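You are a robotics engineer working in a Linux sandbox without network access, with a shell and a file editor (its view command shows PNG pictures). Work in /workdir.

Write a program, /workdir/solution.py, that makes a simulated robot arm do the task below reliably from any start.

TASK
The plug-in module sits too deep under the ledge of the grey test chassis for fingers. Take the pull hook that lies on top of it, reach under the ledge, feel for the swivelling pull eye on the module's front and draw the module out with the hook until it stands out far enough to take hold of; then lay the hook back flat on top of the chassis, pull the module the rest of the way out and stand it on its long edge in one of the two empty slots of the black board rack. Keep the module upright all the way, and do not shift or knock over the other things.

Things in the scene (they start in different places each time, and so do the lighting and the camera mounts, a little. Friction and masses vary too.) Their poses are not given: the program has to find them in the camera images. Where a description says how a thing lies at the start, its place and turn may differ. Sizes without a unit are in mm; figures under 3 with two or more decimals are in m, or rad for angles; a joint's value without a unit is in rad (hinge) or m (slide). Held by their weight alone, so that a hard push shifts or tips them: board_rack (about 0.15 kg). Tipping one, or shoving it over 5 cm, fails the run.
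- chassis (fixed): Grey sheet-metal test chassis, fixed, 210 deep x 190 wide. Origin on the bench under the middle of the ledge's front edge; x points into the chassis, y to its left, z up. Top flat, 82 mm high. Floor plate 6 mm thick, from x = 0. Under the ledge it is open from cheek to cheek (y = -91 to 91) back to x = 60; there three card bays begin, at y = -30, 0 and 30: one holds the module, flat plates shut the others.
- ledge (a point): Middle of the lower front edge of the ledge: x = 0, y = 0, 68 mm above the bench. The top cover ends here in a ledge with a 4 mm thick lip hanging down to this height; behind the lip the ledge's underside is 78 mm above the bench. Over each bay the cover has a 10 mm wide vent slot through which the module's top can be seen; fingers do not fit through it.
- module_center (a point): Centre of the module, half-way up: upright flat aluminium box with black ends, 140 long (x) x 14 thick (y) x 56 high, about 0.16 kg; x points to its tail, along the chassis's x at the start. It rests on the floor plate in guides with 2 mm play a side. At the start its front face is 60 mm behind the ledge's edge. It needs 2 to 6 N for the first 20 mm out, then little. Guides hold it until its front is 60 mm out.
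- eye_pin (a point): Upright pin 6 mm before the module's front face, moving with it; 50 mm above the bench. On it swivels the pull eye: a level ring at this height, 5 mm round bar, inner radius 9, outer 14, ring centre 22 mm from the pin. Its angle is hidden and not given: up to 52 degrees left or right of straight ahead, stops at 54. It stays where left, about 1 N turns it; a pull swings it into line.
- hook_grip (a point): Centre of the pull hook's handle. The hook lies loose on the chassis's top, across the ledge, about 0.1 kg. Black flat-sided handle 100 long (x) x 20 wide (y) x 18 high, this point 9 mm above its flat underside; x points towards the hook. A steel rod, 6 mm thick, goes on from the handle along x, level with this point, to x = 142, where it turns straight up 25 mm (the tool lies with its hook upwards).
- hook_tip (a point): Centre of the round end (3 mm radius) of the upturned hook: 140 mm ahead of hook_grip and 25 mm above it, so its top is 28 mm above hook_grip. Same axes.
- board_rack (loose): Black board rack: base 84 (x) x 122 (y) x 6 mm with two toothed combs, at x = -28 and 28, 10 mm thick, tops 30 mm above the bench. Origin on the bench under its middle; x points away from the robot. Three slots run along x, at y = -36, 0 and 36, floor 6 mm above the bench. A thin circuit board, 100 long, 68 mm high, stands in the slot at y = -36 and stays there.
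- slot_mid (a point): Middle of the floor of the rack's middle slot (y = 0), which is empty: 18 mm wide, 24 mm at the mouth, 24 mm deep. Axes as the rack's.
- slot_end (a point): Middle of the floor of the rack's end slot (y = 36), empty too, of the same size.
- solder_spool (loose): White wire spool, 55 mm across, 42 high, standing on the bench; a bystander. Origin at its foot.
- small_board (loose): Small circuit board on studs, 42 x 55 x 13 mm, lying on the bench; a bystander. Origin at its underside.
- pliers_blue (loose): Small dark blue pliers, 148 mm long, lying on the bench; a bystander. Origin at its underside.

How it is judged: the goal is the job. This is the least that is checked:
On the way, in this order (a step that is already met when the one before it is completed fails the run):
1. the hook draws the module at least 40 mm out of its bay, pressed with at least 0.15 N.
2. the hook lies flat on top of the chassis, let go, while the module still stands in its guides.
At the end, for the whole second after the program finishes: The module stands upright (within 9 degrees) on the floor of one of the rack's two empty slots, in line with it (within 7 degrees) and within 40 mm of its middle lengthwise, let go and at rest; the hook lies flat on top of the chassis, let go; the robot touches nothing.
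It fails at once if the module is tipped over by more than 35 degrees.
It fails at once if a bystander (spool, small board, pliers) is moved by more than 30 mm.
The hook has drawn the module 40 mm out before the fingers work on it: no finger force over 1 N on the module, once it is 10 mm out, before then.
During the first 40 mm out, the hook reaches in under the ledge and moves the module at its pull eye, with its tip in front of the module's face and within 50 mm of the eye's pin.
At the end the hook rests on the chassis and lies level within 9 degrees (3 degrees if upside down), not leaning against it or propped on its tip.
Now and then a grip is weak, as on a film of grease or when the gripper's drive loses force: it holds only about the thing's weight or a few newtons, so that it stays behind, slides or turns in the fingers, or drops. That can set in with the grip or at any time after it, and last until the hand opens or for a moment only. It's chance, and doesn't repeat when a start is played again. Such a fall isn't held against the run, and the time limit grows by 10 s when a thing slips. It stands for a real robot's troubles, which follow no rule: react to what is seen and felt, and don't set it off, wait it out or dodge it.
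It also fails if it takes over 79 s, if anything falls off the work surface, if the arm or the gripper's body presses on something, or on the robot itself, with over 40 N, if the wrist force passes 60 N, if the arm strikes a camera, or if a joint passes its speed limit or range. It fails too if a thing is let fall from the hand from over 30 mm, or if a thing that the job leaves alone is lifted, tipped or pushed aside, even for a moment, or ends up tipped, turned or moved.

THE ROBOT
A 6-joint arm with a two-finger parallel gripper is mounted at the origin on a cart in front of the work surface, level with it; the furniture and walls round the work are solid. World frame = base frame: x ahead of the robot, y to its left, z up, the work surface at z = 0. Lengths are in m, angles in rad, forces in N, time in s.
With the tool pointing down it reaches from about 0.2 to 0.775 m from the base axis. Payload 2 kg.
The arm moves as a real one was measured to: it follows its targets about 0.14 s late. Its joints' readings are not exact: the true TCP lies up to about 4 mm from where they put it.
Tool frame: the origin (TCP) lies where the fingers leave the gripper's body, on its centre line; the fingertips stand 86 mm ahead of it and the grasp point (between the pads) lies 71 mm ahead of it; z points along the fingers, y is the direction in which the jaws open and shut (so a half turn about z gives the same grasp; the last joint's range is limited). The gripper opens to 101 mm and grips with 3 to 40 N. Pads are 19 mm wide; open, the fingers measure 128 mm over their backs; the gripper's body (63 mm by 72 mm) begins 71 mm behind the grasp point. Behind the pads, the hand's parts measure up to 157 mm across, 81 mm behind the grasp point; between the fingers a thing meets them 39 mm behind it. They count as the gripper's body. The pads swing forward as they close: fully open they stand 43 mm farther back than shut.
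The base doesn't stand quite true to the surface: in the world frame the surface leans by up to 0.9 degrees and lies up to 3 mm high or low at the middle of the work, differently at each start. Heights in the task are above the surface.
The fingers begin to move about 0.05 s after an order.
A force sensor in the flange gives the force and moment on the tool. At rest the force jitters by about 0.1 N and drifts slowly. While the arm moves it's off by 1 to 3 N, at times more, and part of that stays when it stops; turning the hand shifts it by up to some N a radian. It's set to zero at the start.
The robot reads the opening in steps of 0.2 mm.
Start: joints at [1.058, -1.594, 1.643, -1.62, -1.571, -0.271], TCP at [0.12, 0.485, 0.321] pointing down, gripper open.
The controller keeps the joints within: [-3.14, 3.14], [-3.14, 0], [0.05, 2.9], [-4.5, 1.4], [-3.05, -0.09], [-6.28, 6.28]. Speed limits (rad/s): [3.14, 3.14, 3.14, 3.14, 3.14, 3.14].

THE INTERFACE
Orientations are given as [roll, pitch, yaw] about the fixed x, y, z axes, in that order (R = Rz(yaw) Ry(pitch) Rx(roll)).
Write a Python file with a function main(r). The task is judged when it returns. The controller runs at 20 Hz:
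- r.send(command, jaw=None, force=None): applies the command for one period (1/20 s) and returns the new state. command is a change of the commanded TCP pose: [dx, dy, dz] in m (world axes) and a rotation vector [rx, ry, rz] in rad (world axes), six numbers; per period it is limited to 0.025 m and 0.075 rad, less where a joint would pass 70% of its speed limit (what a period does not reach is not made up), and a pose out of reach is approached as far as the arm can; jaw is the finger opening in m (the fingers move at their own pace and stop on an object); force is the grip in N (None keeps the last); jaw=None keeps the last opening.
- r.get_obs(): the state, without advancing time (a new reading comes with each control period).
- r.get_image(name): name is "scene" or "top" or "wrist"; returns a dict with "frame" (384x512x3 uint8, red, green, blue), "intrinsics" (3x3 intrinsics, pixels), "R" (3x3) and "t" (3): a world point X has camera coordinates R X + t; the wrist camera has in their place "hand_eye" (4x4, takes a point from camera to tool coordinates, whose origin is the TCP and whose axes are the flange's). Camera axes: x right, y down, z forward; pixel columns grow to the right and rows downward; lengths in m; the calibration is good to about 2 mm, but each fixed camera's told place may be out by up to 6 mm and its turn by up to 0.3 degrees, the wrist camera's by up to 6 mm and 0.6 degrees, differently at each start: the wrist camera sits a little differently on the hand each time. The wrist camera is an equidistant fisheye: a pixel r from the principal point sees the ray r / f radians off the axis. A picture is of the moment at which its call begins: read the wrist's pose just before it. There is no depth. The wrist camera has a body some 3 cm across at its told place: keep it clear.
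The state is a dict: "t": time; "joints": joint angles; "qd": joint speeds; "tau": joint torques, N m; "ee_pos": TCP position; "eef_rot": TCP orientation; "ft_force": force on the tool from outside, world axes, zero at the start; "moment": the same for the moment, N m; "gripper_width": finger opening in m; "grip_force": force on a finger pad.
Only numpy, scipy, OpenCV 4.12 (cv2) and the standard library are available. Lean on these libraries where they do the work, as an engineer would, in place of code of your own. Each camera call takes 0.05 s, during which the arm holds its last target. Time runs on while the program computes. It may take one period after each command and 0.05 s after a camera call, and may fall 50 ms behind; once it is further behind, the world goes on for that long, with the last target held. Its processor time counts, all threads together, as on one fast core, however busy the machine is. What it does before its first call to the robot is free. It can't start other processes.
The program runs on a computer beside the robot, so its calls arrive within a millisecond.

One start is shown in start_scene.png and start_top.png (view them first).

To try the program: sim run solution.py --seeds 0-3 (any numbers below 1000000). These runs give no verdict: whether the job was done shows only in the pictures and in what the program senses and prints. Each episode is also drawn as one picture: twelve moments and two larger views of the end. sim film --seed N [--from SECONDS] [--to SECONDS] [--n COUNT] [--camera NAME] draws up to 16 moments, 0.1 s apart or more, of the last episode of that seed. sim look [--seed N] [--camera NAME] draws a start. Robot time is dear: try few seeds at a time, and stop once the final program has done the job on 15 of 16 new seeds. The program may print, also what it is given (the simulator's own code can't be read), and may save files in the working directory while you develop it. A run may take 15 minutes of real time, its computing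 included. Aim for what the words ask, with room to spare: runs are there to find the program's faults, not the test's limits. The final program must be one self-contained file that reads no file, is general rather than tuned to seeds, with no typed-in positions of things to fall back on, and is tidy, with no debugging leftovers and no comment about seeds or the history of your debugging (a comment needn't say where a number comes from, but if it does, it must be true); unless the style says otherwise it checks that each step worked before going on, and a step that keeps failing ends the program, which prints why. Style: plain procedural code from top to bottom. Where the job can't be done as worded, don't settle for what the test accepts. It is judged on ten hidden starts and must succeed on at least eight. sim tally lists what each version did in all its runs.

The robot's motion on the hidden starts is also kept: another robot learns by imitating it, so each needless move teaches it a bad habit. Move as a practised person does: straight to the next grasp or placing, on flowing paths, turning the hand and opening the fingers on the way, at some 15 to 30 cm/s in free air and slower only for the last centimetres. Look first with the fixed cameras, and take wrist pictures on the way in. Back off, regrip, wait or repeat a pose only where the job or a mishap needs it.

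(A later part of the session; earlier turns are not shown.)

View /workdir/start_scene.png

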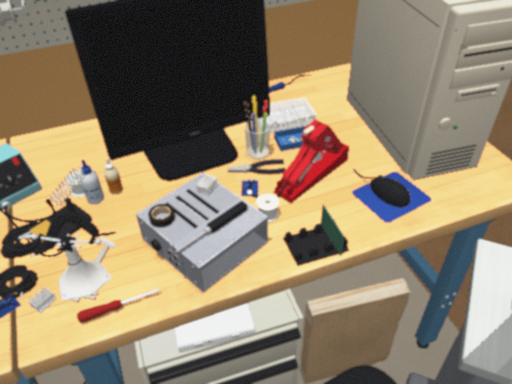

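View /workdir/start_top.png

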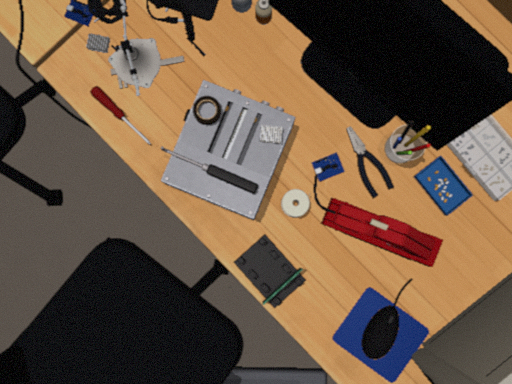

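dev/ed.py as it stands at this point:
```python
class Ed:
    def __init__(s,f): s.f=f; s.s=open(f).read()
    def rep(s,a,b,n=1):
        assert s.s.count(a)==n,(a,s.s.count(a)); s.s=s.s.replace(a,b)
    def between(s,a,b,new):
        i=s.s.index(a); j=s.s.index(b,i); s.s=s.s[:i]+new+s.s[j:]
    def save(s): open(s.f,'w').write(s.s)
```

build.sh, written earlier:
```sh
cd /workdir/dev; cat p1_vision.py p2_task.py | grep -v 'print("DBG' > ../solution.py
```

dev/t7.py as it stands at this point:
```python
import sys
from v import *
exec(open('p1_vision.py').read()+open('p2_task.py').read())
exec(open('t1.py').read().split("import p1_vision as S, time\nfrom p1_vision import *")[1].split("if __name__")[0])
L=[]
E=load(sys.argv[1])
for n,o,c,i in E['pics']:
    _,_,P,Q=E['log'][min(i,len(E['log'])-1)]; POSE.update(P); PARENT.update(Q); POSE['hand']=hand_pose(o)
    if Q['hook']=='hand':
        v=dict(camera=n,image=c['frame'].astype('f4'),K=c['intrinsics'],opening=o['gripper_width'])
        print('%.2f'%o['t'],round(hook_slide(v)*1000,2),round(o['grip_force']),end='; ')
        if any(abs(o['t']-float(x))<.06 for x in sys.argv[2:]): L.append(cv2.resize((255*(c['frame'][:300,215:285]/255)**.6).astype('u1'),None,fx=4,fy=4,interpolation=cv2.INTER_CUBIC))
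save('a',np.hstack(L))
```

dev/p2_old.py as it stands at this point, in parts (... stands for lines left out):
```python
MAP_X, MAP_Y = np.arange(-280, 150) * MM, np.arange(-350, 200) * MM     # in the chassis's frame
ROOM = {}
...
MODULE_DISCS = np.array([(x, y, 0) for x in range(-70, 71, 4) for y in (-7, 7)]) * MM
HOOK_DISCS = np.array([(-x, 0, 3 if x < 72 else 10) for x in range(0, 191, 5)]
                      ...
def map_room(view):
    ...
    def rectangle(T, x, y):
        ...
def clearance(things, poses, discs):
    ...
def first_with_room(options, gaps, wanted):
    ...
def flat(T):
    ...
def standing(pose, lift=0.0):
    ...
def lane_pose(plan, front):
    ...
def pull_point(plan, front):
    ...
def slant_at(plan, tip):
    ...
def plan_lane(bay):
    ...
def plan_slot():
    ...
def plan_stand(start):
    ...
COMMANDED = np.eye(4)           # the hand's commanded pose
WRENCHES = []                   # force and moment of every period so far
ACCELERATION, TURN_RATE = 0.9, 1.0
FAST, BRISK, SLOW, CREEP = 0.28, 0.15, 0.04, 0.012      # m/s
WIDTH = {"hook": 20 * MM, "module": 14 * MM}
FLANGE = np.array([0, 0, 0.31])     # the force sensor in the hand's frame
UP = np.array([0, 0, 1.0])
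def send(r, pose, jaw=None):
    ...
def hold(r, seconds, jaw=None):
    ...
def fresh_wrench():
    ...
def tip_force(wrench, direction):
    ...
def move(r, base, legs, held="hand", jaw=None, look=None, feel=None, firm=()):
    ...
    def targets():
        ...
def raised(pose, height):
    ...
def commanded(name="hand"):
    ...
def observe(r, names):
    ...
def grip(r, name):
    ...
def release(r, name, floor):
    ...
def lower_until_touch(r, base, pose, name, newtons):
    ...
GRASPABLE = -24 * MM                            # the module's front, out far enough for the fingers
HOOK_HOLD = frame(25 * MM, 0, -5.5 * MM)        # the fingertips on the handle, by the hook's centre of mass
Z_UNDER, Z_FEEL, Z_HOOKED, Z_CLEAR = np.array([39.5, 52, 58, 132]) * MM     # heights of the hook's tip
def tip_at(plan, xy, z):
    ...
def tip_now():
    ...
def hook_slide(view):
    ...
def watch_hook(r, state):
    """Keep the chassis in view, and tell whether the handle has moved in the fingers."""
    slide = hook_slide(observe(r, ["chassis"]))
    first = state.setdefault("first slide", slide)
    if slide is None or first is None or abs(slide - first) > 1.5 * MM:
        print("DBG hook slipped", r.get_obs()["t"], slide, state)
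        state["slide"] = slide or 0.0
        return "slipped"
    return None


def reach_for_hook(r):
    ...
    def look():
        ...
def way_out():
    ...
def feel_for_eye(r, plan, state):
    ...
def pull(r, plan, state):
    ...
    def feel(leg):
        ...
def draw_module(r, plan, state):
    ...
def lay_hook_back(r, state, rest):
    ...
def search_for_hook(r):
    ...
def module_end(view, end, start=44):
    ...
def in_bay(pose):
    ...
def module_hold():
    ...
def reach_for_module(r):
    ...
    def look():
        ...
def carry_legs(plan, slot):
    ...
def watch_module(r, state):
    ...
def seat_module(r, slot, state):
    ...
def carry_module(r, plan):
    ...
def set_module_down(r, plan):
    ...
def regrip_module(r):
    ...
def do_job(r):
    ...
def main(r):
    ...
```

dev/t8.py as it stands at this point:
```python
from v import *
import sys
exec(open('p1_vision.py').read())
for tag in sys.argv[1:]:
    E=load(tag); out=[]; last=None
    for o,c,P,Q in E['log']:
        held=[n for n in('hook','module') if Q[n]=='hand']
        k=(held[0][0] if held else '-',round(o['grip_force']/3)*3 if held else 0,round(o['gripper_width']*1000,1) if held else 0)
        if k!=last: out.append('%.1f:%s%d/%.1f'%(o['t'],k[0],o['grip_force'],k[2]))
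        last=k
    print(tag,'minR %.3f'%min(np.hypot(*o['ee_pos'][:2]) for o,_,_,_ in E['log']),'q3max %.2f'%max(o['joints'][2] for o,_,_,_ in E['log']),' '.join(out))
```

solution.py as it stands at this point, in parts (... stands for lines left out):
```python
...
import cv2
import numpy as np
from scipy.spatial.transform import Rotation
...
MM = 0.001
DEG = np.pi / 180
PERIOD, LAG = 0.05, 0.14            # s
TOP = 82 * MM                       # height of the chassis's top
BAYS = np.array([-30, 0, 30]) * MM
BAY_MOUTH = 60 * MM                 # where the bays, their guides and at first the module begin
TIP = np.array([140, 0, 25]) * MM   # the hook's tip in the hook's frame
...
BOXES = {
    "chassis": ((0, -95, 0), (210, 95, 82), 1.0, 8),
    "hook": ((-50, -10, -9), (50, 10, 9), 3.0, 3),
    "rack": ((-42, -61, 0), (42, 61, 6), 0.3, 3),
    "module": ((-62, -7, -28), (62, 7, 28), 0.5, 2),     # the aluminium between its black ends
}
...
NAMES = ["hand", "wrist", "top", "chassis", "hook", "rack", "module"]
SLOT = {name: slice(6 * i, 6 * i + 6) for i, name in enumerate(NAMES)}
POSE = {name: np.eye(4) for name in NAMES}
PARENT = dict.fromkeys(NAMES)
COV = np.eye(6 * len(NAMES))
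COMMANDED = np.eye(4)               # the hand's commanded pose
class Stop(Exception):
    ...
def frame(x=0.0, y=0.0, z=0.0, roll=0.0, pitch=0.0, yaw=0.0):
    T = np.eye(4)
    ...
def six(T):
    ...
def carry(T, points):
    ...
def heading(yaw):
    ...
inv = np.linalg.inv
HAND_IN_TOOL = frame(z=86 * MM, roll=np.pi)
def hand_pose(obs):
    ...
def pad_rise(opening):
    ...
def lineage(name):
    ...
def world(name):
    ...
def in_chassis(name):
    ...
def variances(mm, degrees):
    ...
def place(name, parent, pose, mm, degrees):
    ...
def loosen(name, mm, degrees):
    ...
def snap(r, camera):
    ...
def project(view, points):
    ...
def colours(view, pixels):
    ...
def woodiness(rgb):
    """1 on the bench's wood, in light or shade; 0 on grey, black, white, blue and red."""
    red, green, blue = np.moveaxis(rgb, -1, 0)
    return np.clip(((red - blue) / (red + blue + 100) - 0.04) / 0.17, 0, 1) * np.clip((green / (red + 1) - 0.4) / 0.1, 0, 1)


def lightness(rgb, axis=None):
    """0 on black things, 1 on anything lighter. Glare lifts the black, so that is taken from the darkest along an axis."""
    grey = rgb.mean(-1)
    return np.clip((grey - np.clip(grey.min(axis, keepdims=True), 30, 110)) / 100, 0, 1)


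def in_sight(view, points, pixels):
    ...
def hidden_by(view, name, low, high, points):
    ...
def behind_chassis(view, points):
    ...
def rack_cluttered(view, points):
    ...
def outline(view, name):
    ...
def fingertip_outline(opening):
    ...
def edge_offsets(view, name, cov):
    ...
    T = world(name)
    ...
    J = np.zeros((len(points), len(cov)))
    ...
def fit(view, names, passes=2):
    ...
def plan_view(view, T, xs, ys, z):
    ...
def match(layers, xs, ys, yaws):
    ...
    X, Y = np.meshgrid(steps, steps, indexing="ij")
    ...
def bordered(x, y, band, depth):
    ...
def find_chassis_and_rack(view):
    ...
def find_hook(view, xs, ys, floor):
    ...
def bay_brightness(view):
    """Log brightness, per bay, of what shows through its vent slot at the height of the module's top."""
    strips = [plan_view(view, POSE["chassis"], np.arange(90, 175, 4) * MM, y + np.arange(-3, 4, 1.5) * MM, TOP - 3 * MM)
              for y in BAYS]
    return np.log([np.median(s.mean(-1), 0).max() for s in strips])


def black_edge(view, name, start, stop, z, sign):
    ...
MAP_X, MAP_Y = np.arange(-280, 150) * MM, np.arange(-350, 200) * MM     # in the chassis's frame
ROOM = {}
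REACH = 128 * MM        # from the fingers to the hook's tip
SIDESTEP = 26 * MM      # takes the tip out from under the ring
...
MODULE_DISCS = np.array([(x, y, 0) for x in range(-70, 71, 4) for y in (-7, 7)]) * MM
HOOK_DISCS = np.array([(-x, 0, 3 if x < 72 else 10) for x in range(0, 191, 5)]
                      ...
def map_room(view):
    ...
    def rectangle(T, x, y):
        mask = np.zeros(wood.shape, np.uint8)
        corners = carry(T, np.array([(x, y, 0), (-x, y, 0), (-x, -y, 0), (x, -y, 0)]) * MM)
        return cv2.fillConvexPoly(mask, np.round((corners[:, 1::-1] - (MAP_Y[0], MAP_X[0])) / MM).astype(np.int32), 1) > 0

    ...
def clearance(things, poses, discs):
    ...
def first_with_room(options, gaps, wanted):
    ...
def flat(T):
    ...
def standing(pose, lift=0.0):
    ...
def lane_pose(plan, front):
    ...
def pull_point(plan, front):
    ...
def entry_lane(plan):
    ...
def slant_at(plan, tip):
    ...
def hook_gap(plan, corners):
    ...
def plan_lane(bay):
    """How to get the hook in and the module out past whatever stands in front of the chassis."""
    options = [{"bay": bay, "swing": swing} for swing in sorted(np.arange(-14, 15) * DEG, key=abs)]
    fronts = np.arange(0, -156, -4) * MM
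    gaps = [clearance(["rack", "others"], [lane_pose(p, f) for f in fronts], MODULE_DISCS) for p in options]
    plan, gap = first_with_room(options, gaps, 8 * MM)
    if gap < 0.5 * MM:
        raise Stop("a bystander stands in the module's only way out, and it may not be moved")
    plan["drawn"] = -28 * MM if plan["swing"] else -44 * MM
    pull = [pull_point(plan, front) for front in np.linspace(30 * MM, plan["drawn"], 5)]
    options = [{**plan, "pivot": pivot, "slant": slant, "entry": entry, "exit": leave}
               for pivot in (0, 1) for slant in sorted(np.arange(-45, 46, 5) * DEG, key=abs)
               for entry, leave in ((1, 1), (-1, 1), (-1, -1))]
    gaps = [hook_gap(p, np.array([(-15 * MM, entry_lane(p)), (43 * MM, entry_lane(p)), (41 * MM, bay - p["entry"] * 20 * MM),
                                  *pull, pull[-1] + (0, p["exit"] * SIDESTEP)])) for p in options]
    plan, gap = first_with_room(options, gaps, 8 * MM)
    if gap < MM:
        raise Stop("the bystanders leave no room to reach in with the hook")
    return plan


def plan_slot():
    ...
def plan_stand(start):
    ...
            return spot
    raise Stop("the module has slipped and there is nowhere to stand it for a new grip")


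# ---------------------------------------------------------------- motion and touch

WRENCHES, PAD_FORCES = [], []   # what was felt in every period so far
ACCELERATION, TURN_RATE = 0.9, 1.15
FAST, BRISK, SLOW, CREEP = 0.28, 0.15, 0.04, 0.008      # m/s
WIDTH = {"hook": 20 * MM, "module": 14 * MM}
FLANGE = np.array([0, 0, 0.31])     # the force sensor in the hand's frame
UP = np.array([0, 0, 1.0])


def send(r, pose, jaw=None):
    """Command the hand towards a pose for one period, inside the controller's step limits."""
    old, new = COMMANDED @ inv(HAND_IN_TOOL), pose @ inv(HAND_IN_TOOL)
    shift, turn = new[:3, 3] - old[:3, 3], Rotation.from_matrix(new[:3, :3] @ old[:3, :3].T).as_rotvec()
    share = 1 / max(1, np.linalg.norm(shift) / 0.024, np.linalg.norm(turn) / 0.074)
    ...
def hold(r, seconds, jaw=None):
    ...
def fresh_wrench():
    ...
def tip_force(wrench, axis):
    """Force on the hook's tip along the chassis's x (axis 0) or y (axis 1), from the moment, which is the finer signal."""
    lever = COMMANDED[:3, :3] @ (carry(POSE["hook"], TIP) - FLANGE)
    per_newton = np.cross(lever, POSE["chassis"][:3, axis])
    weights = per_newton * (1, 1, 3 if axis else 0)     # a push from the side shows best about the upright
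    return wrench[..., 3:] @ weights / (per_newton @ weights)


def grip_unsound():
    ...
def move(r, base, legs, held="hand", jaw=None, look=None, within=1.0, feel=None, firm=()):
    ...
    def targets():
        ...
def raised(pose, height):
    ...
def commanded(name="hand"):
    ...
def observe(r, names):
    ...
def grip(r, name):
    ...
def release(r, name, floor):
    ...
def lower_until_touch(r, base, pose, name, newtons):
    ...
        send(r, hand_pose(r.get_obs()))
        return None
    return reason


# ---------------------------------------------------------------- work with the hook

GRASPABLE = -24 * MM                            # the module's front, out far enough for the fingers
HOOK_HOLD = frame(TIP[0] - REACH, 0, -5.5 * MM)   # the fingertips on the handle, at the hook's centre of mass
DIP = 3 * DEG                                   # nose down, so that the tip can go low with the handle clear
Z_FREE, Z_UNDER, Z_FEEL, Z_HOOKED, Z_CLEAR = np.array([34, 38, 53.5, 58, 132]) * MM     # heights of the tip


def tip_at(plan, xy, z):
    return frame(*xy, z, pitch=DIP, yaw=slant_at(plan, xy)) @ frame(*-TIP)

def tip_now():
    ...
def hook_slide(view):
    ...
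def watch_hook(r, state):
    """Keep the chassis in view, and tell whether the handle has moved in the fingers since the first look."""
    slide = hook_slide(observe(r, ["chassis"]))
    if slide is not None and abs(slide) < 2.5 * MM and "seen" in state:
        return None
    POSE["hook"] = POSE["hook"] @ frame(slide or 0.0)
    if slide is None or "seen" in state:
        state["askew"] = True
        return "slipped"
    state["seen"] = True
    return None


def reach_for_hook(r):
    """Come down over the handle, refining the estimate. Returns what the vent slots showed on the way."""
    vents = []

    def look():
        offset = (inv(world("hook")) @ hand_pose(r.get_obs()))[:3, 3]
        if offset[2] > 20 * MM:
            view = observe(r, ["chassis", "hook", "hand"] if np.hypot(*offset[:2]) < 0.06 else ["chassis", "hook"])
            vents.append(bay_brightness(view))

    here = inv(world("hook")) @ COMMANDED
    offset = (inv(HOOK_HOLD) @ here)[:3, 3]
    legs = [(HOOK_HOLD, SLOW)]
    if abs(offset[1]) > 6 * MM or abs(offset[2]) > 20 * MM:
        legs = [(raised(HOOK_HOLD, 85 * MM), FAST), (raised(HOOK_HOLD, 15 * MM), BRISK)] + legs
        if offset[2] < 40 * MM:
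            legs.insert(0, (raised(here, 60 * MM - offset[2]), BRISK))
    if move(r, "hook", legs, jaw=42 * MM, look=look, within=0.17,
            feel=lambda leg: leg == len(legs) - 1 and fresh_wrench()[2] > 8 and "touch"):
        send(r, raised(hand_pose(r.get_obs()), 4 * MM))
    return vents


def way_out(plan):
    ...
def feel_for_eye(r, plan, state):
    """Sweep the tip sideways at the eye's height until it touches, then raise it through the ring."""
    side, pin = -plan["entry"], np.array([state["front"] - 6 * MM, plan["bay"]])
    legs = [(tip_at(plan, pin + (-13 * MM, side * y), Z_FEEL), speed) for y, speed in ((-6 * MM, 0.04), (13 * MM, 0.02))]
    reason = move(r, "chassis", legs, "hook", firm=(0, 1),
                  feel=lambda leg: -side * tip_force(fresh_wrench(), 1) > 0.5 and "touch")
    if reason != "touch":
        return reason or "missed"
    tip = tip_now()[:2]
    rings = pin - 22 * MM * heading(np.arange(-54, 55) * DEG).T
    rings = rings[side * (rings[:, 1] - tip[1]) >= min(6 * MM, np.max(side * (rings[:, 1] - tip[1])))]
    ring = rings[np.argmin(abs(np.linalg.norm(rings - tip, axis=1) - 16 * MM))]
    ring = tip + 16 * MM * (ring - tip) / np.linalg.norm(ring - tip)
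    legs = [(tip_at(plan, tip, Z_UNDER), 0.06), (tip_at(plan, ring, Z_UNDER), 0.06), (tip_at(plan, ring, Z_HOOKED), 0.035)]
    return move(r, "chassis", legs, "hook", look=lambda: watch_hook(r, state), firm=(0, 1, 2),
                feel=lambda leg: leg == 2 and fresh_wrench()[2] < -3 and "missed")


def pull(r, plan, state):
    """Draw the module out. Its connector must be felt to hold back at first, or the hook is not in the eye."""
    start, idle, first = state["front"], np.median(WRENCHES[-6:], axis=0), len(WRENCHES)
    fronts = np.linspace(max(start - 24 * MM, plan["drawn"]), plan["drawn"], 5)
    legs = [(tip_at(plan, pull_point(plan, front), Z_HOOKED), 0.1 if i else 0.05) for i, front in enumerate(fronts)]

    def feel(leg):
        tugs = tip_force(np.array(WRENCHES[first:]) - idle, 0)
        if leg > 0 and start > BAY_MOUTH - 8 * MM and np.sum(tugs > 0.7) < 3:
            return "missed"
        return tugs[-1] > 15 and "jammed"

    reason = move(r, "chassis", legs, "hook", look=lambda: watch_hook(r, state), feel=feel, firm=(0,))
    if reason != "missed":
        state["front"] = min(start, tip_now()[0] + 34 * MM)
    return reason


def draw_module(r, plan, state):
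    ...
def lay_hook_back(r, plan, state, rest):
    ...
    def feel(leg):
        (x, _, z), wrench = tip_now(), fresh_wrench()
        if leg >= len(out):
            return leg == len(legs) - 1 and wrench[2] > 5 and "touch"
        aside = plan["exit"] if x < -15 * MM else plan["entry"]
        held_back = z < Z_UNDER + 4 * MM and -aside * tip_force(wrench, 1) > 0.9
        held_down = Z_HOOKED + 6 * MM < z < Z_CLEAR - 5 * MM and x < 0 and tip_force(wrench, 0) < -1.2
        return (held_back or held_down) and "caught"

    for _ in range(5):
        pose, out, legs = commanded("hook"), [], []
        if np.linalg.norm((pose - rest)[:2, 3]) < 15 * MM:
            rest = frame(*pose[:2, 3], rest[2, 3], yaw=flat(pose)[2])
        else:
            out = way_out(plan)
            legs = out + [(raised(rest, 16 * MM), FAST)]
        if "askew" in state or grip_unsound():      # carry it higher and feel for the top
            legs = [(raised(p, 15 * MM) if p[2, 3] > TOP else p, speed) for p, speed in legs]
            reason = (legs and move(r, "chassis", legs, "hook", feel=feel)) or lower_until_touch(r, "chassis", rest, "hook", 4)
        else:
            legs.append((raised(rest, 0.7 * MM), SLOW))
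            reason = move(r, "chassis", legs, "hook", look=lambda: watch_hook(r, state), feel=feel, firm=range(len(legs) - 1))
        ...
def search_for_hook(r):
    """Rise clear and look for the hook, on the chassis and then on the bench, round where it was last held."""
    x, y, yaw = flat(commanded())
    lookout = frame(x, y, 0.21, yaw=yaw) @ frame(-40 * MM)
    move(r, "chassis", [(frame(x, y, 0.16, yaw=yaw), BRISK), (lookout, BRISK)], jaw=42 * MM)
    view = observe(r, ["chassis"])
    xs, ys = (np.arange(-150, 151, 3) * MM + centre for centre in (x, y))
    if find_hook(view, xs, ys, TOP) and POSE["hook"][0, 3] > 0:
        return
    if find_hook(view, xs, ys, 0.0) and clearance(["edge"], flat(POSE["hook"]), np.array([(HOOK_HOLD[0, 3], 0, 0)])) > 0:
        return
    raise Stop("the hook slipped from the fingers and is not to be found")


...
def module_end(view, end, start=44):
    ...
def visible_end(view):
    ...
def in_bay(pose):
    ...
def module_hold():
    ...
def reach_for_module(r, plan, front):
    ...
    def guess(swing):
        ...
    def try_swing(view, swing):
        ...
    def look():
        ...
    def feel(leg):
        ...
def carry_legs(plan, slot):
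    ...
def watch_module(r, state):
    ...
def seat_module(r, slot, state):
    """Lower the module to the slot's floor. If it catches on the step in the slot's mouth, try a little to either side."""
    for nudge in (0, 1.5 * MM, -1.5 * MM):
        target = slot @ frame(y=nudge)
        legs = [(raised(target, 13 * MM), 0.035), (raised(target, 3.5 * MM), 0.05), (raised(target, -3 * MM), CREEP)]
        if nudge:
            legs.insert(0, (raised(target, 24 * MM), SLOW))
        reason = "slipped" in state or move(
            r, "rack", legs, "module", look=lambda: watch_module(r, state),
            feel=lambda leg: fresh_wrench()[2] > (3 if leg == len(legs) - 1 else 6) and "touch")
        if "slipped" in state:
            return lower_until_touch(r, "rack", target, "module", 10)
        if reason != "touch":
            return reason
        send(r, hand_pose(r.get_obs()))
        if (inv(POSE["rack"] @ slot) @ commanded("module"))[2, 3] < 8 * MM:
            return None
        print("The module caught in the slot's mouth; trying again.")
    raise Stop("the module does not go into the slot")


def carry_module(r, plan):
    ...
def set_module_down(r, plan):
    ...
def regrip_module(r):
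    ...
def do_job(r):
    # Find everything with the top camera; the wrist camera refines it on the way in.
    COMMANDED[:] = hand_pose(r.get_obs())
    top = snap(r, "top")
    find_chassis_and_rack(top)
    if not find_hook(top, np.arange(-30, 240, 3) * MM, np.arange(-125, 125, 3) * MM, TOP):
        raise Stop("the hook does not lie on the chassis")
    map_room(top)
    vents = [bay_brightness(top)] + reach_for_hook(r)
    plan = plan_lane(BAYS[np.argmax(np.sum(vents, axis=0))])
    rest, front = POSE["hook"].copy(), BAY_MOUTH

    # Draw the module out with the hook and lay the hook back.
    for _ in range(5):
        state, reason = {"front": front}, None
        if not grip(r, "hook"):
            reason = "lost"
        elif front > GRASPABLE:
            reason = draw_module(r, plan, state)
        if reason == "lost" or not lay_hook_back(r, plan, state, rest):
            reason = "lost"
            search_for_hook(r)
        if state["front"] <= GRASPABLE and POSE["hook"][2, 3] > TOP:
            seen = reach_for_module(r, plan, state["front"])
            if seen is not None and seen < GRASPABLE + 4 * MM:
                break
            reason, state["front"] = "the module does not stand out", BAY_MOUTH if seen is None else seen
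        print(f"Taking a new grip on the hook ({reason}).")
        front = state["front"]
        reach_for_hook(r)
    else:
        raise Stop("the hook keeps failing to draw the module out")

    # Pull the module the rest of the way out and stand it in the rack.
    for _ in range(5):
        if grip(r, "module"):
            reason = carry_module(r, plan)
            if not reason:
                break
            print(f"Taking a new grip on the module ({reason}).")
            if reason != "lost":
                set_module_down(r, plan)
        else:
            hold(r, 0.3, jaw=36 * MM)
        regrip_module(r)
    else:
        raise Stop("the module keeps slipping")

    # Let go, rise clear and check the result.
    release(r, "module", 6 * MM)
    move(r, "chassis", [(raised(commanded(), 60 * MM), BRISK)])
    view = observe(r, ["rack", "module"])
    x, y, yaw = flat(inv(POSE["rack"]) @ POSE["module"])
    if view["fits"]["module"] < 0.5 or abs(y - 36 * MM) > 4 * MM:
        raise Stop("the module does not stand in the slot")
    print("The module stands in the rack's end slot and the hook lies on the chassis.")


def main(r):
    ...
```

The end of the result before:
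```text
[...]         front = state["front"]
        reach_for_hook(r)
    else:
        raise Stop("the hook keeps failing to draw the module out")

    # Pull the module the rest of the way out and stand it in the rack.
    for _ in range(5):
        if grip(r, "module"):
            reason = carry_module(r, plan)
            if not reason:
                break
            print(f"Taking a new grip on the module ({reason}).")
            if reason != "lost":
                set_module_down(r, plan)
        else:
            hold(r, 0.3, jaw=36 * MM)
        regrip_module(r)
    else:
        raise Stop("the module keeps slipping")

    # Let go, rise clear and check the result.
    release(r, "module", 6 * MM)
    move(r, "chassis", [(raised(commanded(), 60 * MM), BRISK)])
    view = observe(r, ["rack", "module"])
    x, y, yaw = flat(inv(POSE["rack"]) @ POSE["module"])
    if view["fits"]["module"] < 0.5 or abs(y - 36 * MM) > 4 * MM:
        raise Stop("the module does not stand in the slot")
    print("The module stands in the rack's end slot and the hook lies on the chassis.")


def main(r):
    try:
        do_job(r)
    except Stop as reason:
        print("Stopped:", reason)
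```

```bash
cd /workdir/dev && python3 - <<'E'
from ed import Ed
e=Ed('p2_task.py')
e.rep('UP = np.array([0, 0, 1.0])\n','')
e.rep('ACCELERATION, TURN_RATE = 0.9, 1.15\n','ACCELERATION, TURN_RATE = 0.9, 1.15                     # m/s^2, rad/s\n')
e.rep('return leg == len(legs) - 1 and wrench[2] > 5 and "touch"','return legs[leg][1] == SLOW and wrench[2] > 5 and "touch"')
e.between('    if slide is not None and abs(slide) < 2.5','def reach_for_hook','''    slipped = slide is None or abs(slide) > (2.5 * MM if "seen" in state else 5 * MM)
    if slipped or "seen" not in state:
        POSE["hook"] = POSE["hook"] @ frame(slide or 0.0)
    state["seen"] = True
    if slipped:
        state["askew"] = True
        return "slipped"
    return None


''')
e.rep('''Keep the chassis in view, and tell whether the handle has moved in the fingers since the first look."""''','''Keep the chassis in view, and tell whether the handle has moved in the fingers."""''')
e.rep('''    x, y, yaw = flat(inv(POSE["rack"]) @ POSE["module"])
    print("DBG end", view["fits"], x, y, yaw / DEG, module_end(view, 1), r.get_obs()["t"])
    if view["fits"]["module"] < 0.5 or abs(y - 36 * MM) > 4 * MM:
''','''    _, y, yaw = flat(inv(POSE["rack"]) @ POSE["module"])
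    print("DBG end", view["fits"], y, yaw / DEG, module_end(view, 1), r.get_obs()["t"])
    if view["fits"]["module"] < 0.5 or abs(y - 36 * MM) > 4 * MM or abs(yaw) > 4 * DEG:
''')
e.rep('''        return cv2.fillConvexPoly(mask, np.round((corners[:, 1::-1] - (MAP_Y[0], MAP_X[0])) / MM).astype(np.int32), 1) > 0
''','''        cells = np.round((corners[:, 1::-1] - (MAP_Y[0], MAP_X[0])) / MM).astype(np.int32)
        return cv2.fillConvexPoly(mask, cells, 1) > 0
''')
e.rep('''    """How to get the hook in and the module out past whatever stands in front of the chassis."""
''','''    """How to get the hook in and the module out past whatever stands in front of the chassis.

    The plan holds the bay's y, the module's swing, the x to which its front is drawn, the hook's slant,
    whether the hook pivots, and the sides (1 is left) on which the tip enters and leaves.
    """
''')
e.rep('''    gaps = [hook_gap(p, np.array([(-15 * MM, entry_lane(p)), (43 * MM, entry_lane(p)), (41 * MM, bay - p["entry"] * 20 * MM),
                                  *pull, pull[-1] + (0, p["exit"] * SIDESTEP)])) for p in options]
''','''    gaps = [hook_gap(p, np.array([(-15 * MM, entry_lane(p)), (43 * MM, entry_lane(p)),
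                                  (41 * MM, bay - p["entry"] * 20 * MM), *pull, pull[-1] + (0, p["exit"] * SIDESTEP)]))
            for p in options]
''')
e.rep('''"""Force on the hook's tip along the chassis's x (axis 0) or y (axis 1), from the moment, which is the finer signal."""''','''"""Force on the hook's tip along the chassis's x (axis 0) or y (axis 1), from the moment, the finer signal."""''')
e.rep('''    legs = [(tip_at(plan, pin + (-13 * MM, side * y), Z_FEEL), speed) for y, speed in ((-6 * MM, 0.04), (13 * MM, 0.02))]
''','''    legs = [(tip_at(plan, pin + (-13 * MM, side * y * MM), Z_FEEL), speed) for y, speed in ((-6, 0.04), (13, 0.02))]
''')
e.rep('''    tip = tip_now()[:2]
    rings =''','''    # The ring's centre lies on a circle round the pin, beyond the tip and touching it.
    tip = tip_now()[:2]
    rings =''')
e.rep('''(tip_at(plan, ring, Z_UNDER), 0.06), (tip_at(plan, ring, Z_HOOKED), 0.035)]''','''(tip_at(plan, ring, Z_UNDER), 0.06),
            (tip_at(plan, ring, Z_HOOKED), 0.035)]''')
e.rep('''            reason = (legs and move(r, "chassis", legs, "hook", feel=feel)) or lower_until_touch(r, "chassis", rest, "hook", 4)
''','''            reason = legs and move(r, "chassis", legs, "hook", feel=feel)
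            reason = reason or lower_until_touch(r, "chassis", rest, "hook", 4)
''')
e.rep('''feel=feel, firm=range(len(legs) - 1))''','''feel=feel,
                          firm=range(len(legs) - 1))''')
e.rep('''    if find_hook(view, xs, ys, 0.0) and clearance(["edge"], flat(POSE["hook"]), np.array([(HOOK_HOLD[0, 3], 0, 0)])) > 0:
''','''    if find_hook(view, xs, ys, 0.0) and clearance(["edge"], flat(POSE["hook"] @ HOOK_HOLD), np.zeros((1, 3))) > 0:
''')
e.rep('''"""Lower the module to the slot's floor. If it catches on the step in the slot's mouth, try a little to either side."""''','''"""Lower the module to the slot's floor. If it catches in the slot's mouth, try a little to either side."""''')
e.rep('''GRASPABLE = -24 * MM                            # the module's front, out far enough for the fingers
HOOK_HOLD = frame(TIP[0] - REACH, 0, -5.5 * MM)   # the fingertips on the handle, at the hook's centre of mass
DIP = 3 * DEG                                   # nose down''','''GRASPABLE = -24 * MM                                # the module's front, out far enough for the fingers
HOOK_HOLD = frame(TIP[0] - REACH, 0, -5.5 * MM)     # the fingertips on the handle, at the hook's centre of mass
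DIP = 3 * DEG                                       # nose down''')
e.save()
e=Ed('p1_vision.py')
e.rep('''    return np.clip(((red - blue) / (red + blue + 100) - 0.04) / 0.17, 0, 1) * np.clip((green / (red + 1) - 0.4) / 0.1, 0, 1)
''','''    warm = np.clip(((red - blue) / (red + blue + 100) - 0.04) / 0.17, 0, 1)
    return warm * np.clip((green / (red + 1) - 0.4) / 0.1, 0, 1)
''')
e.rep('''"""0 on black things, 1 on anything lighter. Glare lifts the black, so that is taken from the darkest along an axis."""''','''"""0 on black things, 1 on anything lighter. Glare lifts black, so its level is the darkest along an axis."""''')
e.rep('''    strips = [plan_view(view, POSE["chassis"], np.arange(90, 175, 4) * MM, y + np.arange(-3, 4, 1.5) * MM, TOP - 3 * MM)
              for y in BAYS]
''','''    xs, ys = np.arange(90, 175, 4) * MM, np.arange(-3, 4, 1.5) * MM
    strips = [plan_view(view, POSE["chassis"], xs, bay + ys, TOP - 3 * MM) for bay in BAYS]
''')
e.save()
E
sh build.sh; cd ..; awk 'length>120{print FNR": "$0}' solution.py; grep -n "DBG\|seed" solution.py; python3 -c "
import ast,re
s=open('solution.py').read(); t=ast.parse(s)
for n in t.body:
    names=[n.name] if isinstance(n,(ast.FunctionDef,ast.ClassDef)) else [x.id for a in getattr(n,'targets',[]) for x in ast.walk(a) if isinstance(x,ast.Name)]
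    for m in names:
        if len(re.findall(r'\b'+m+r'\b',s))<2: print('unused',m)
"
```

```text
314:     """Pattern of a rectangle of half-sizes x, y that is low inside, over the given depth, and high in a band round it."""
unused in_chassis
unused main
```

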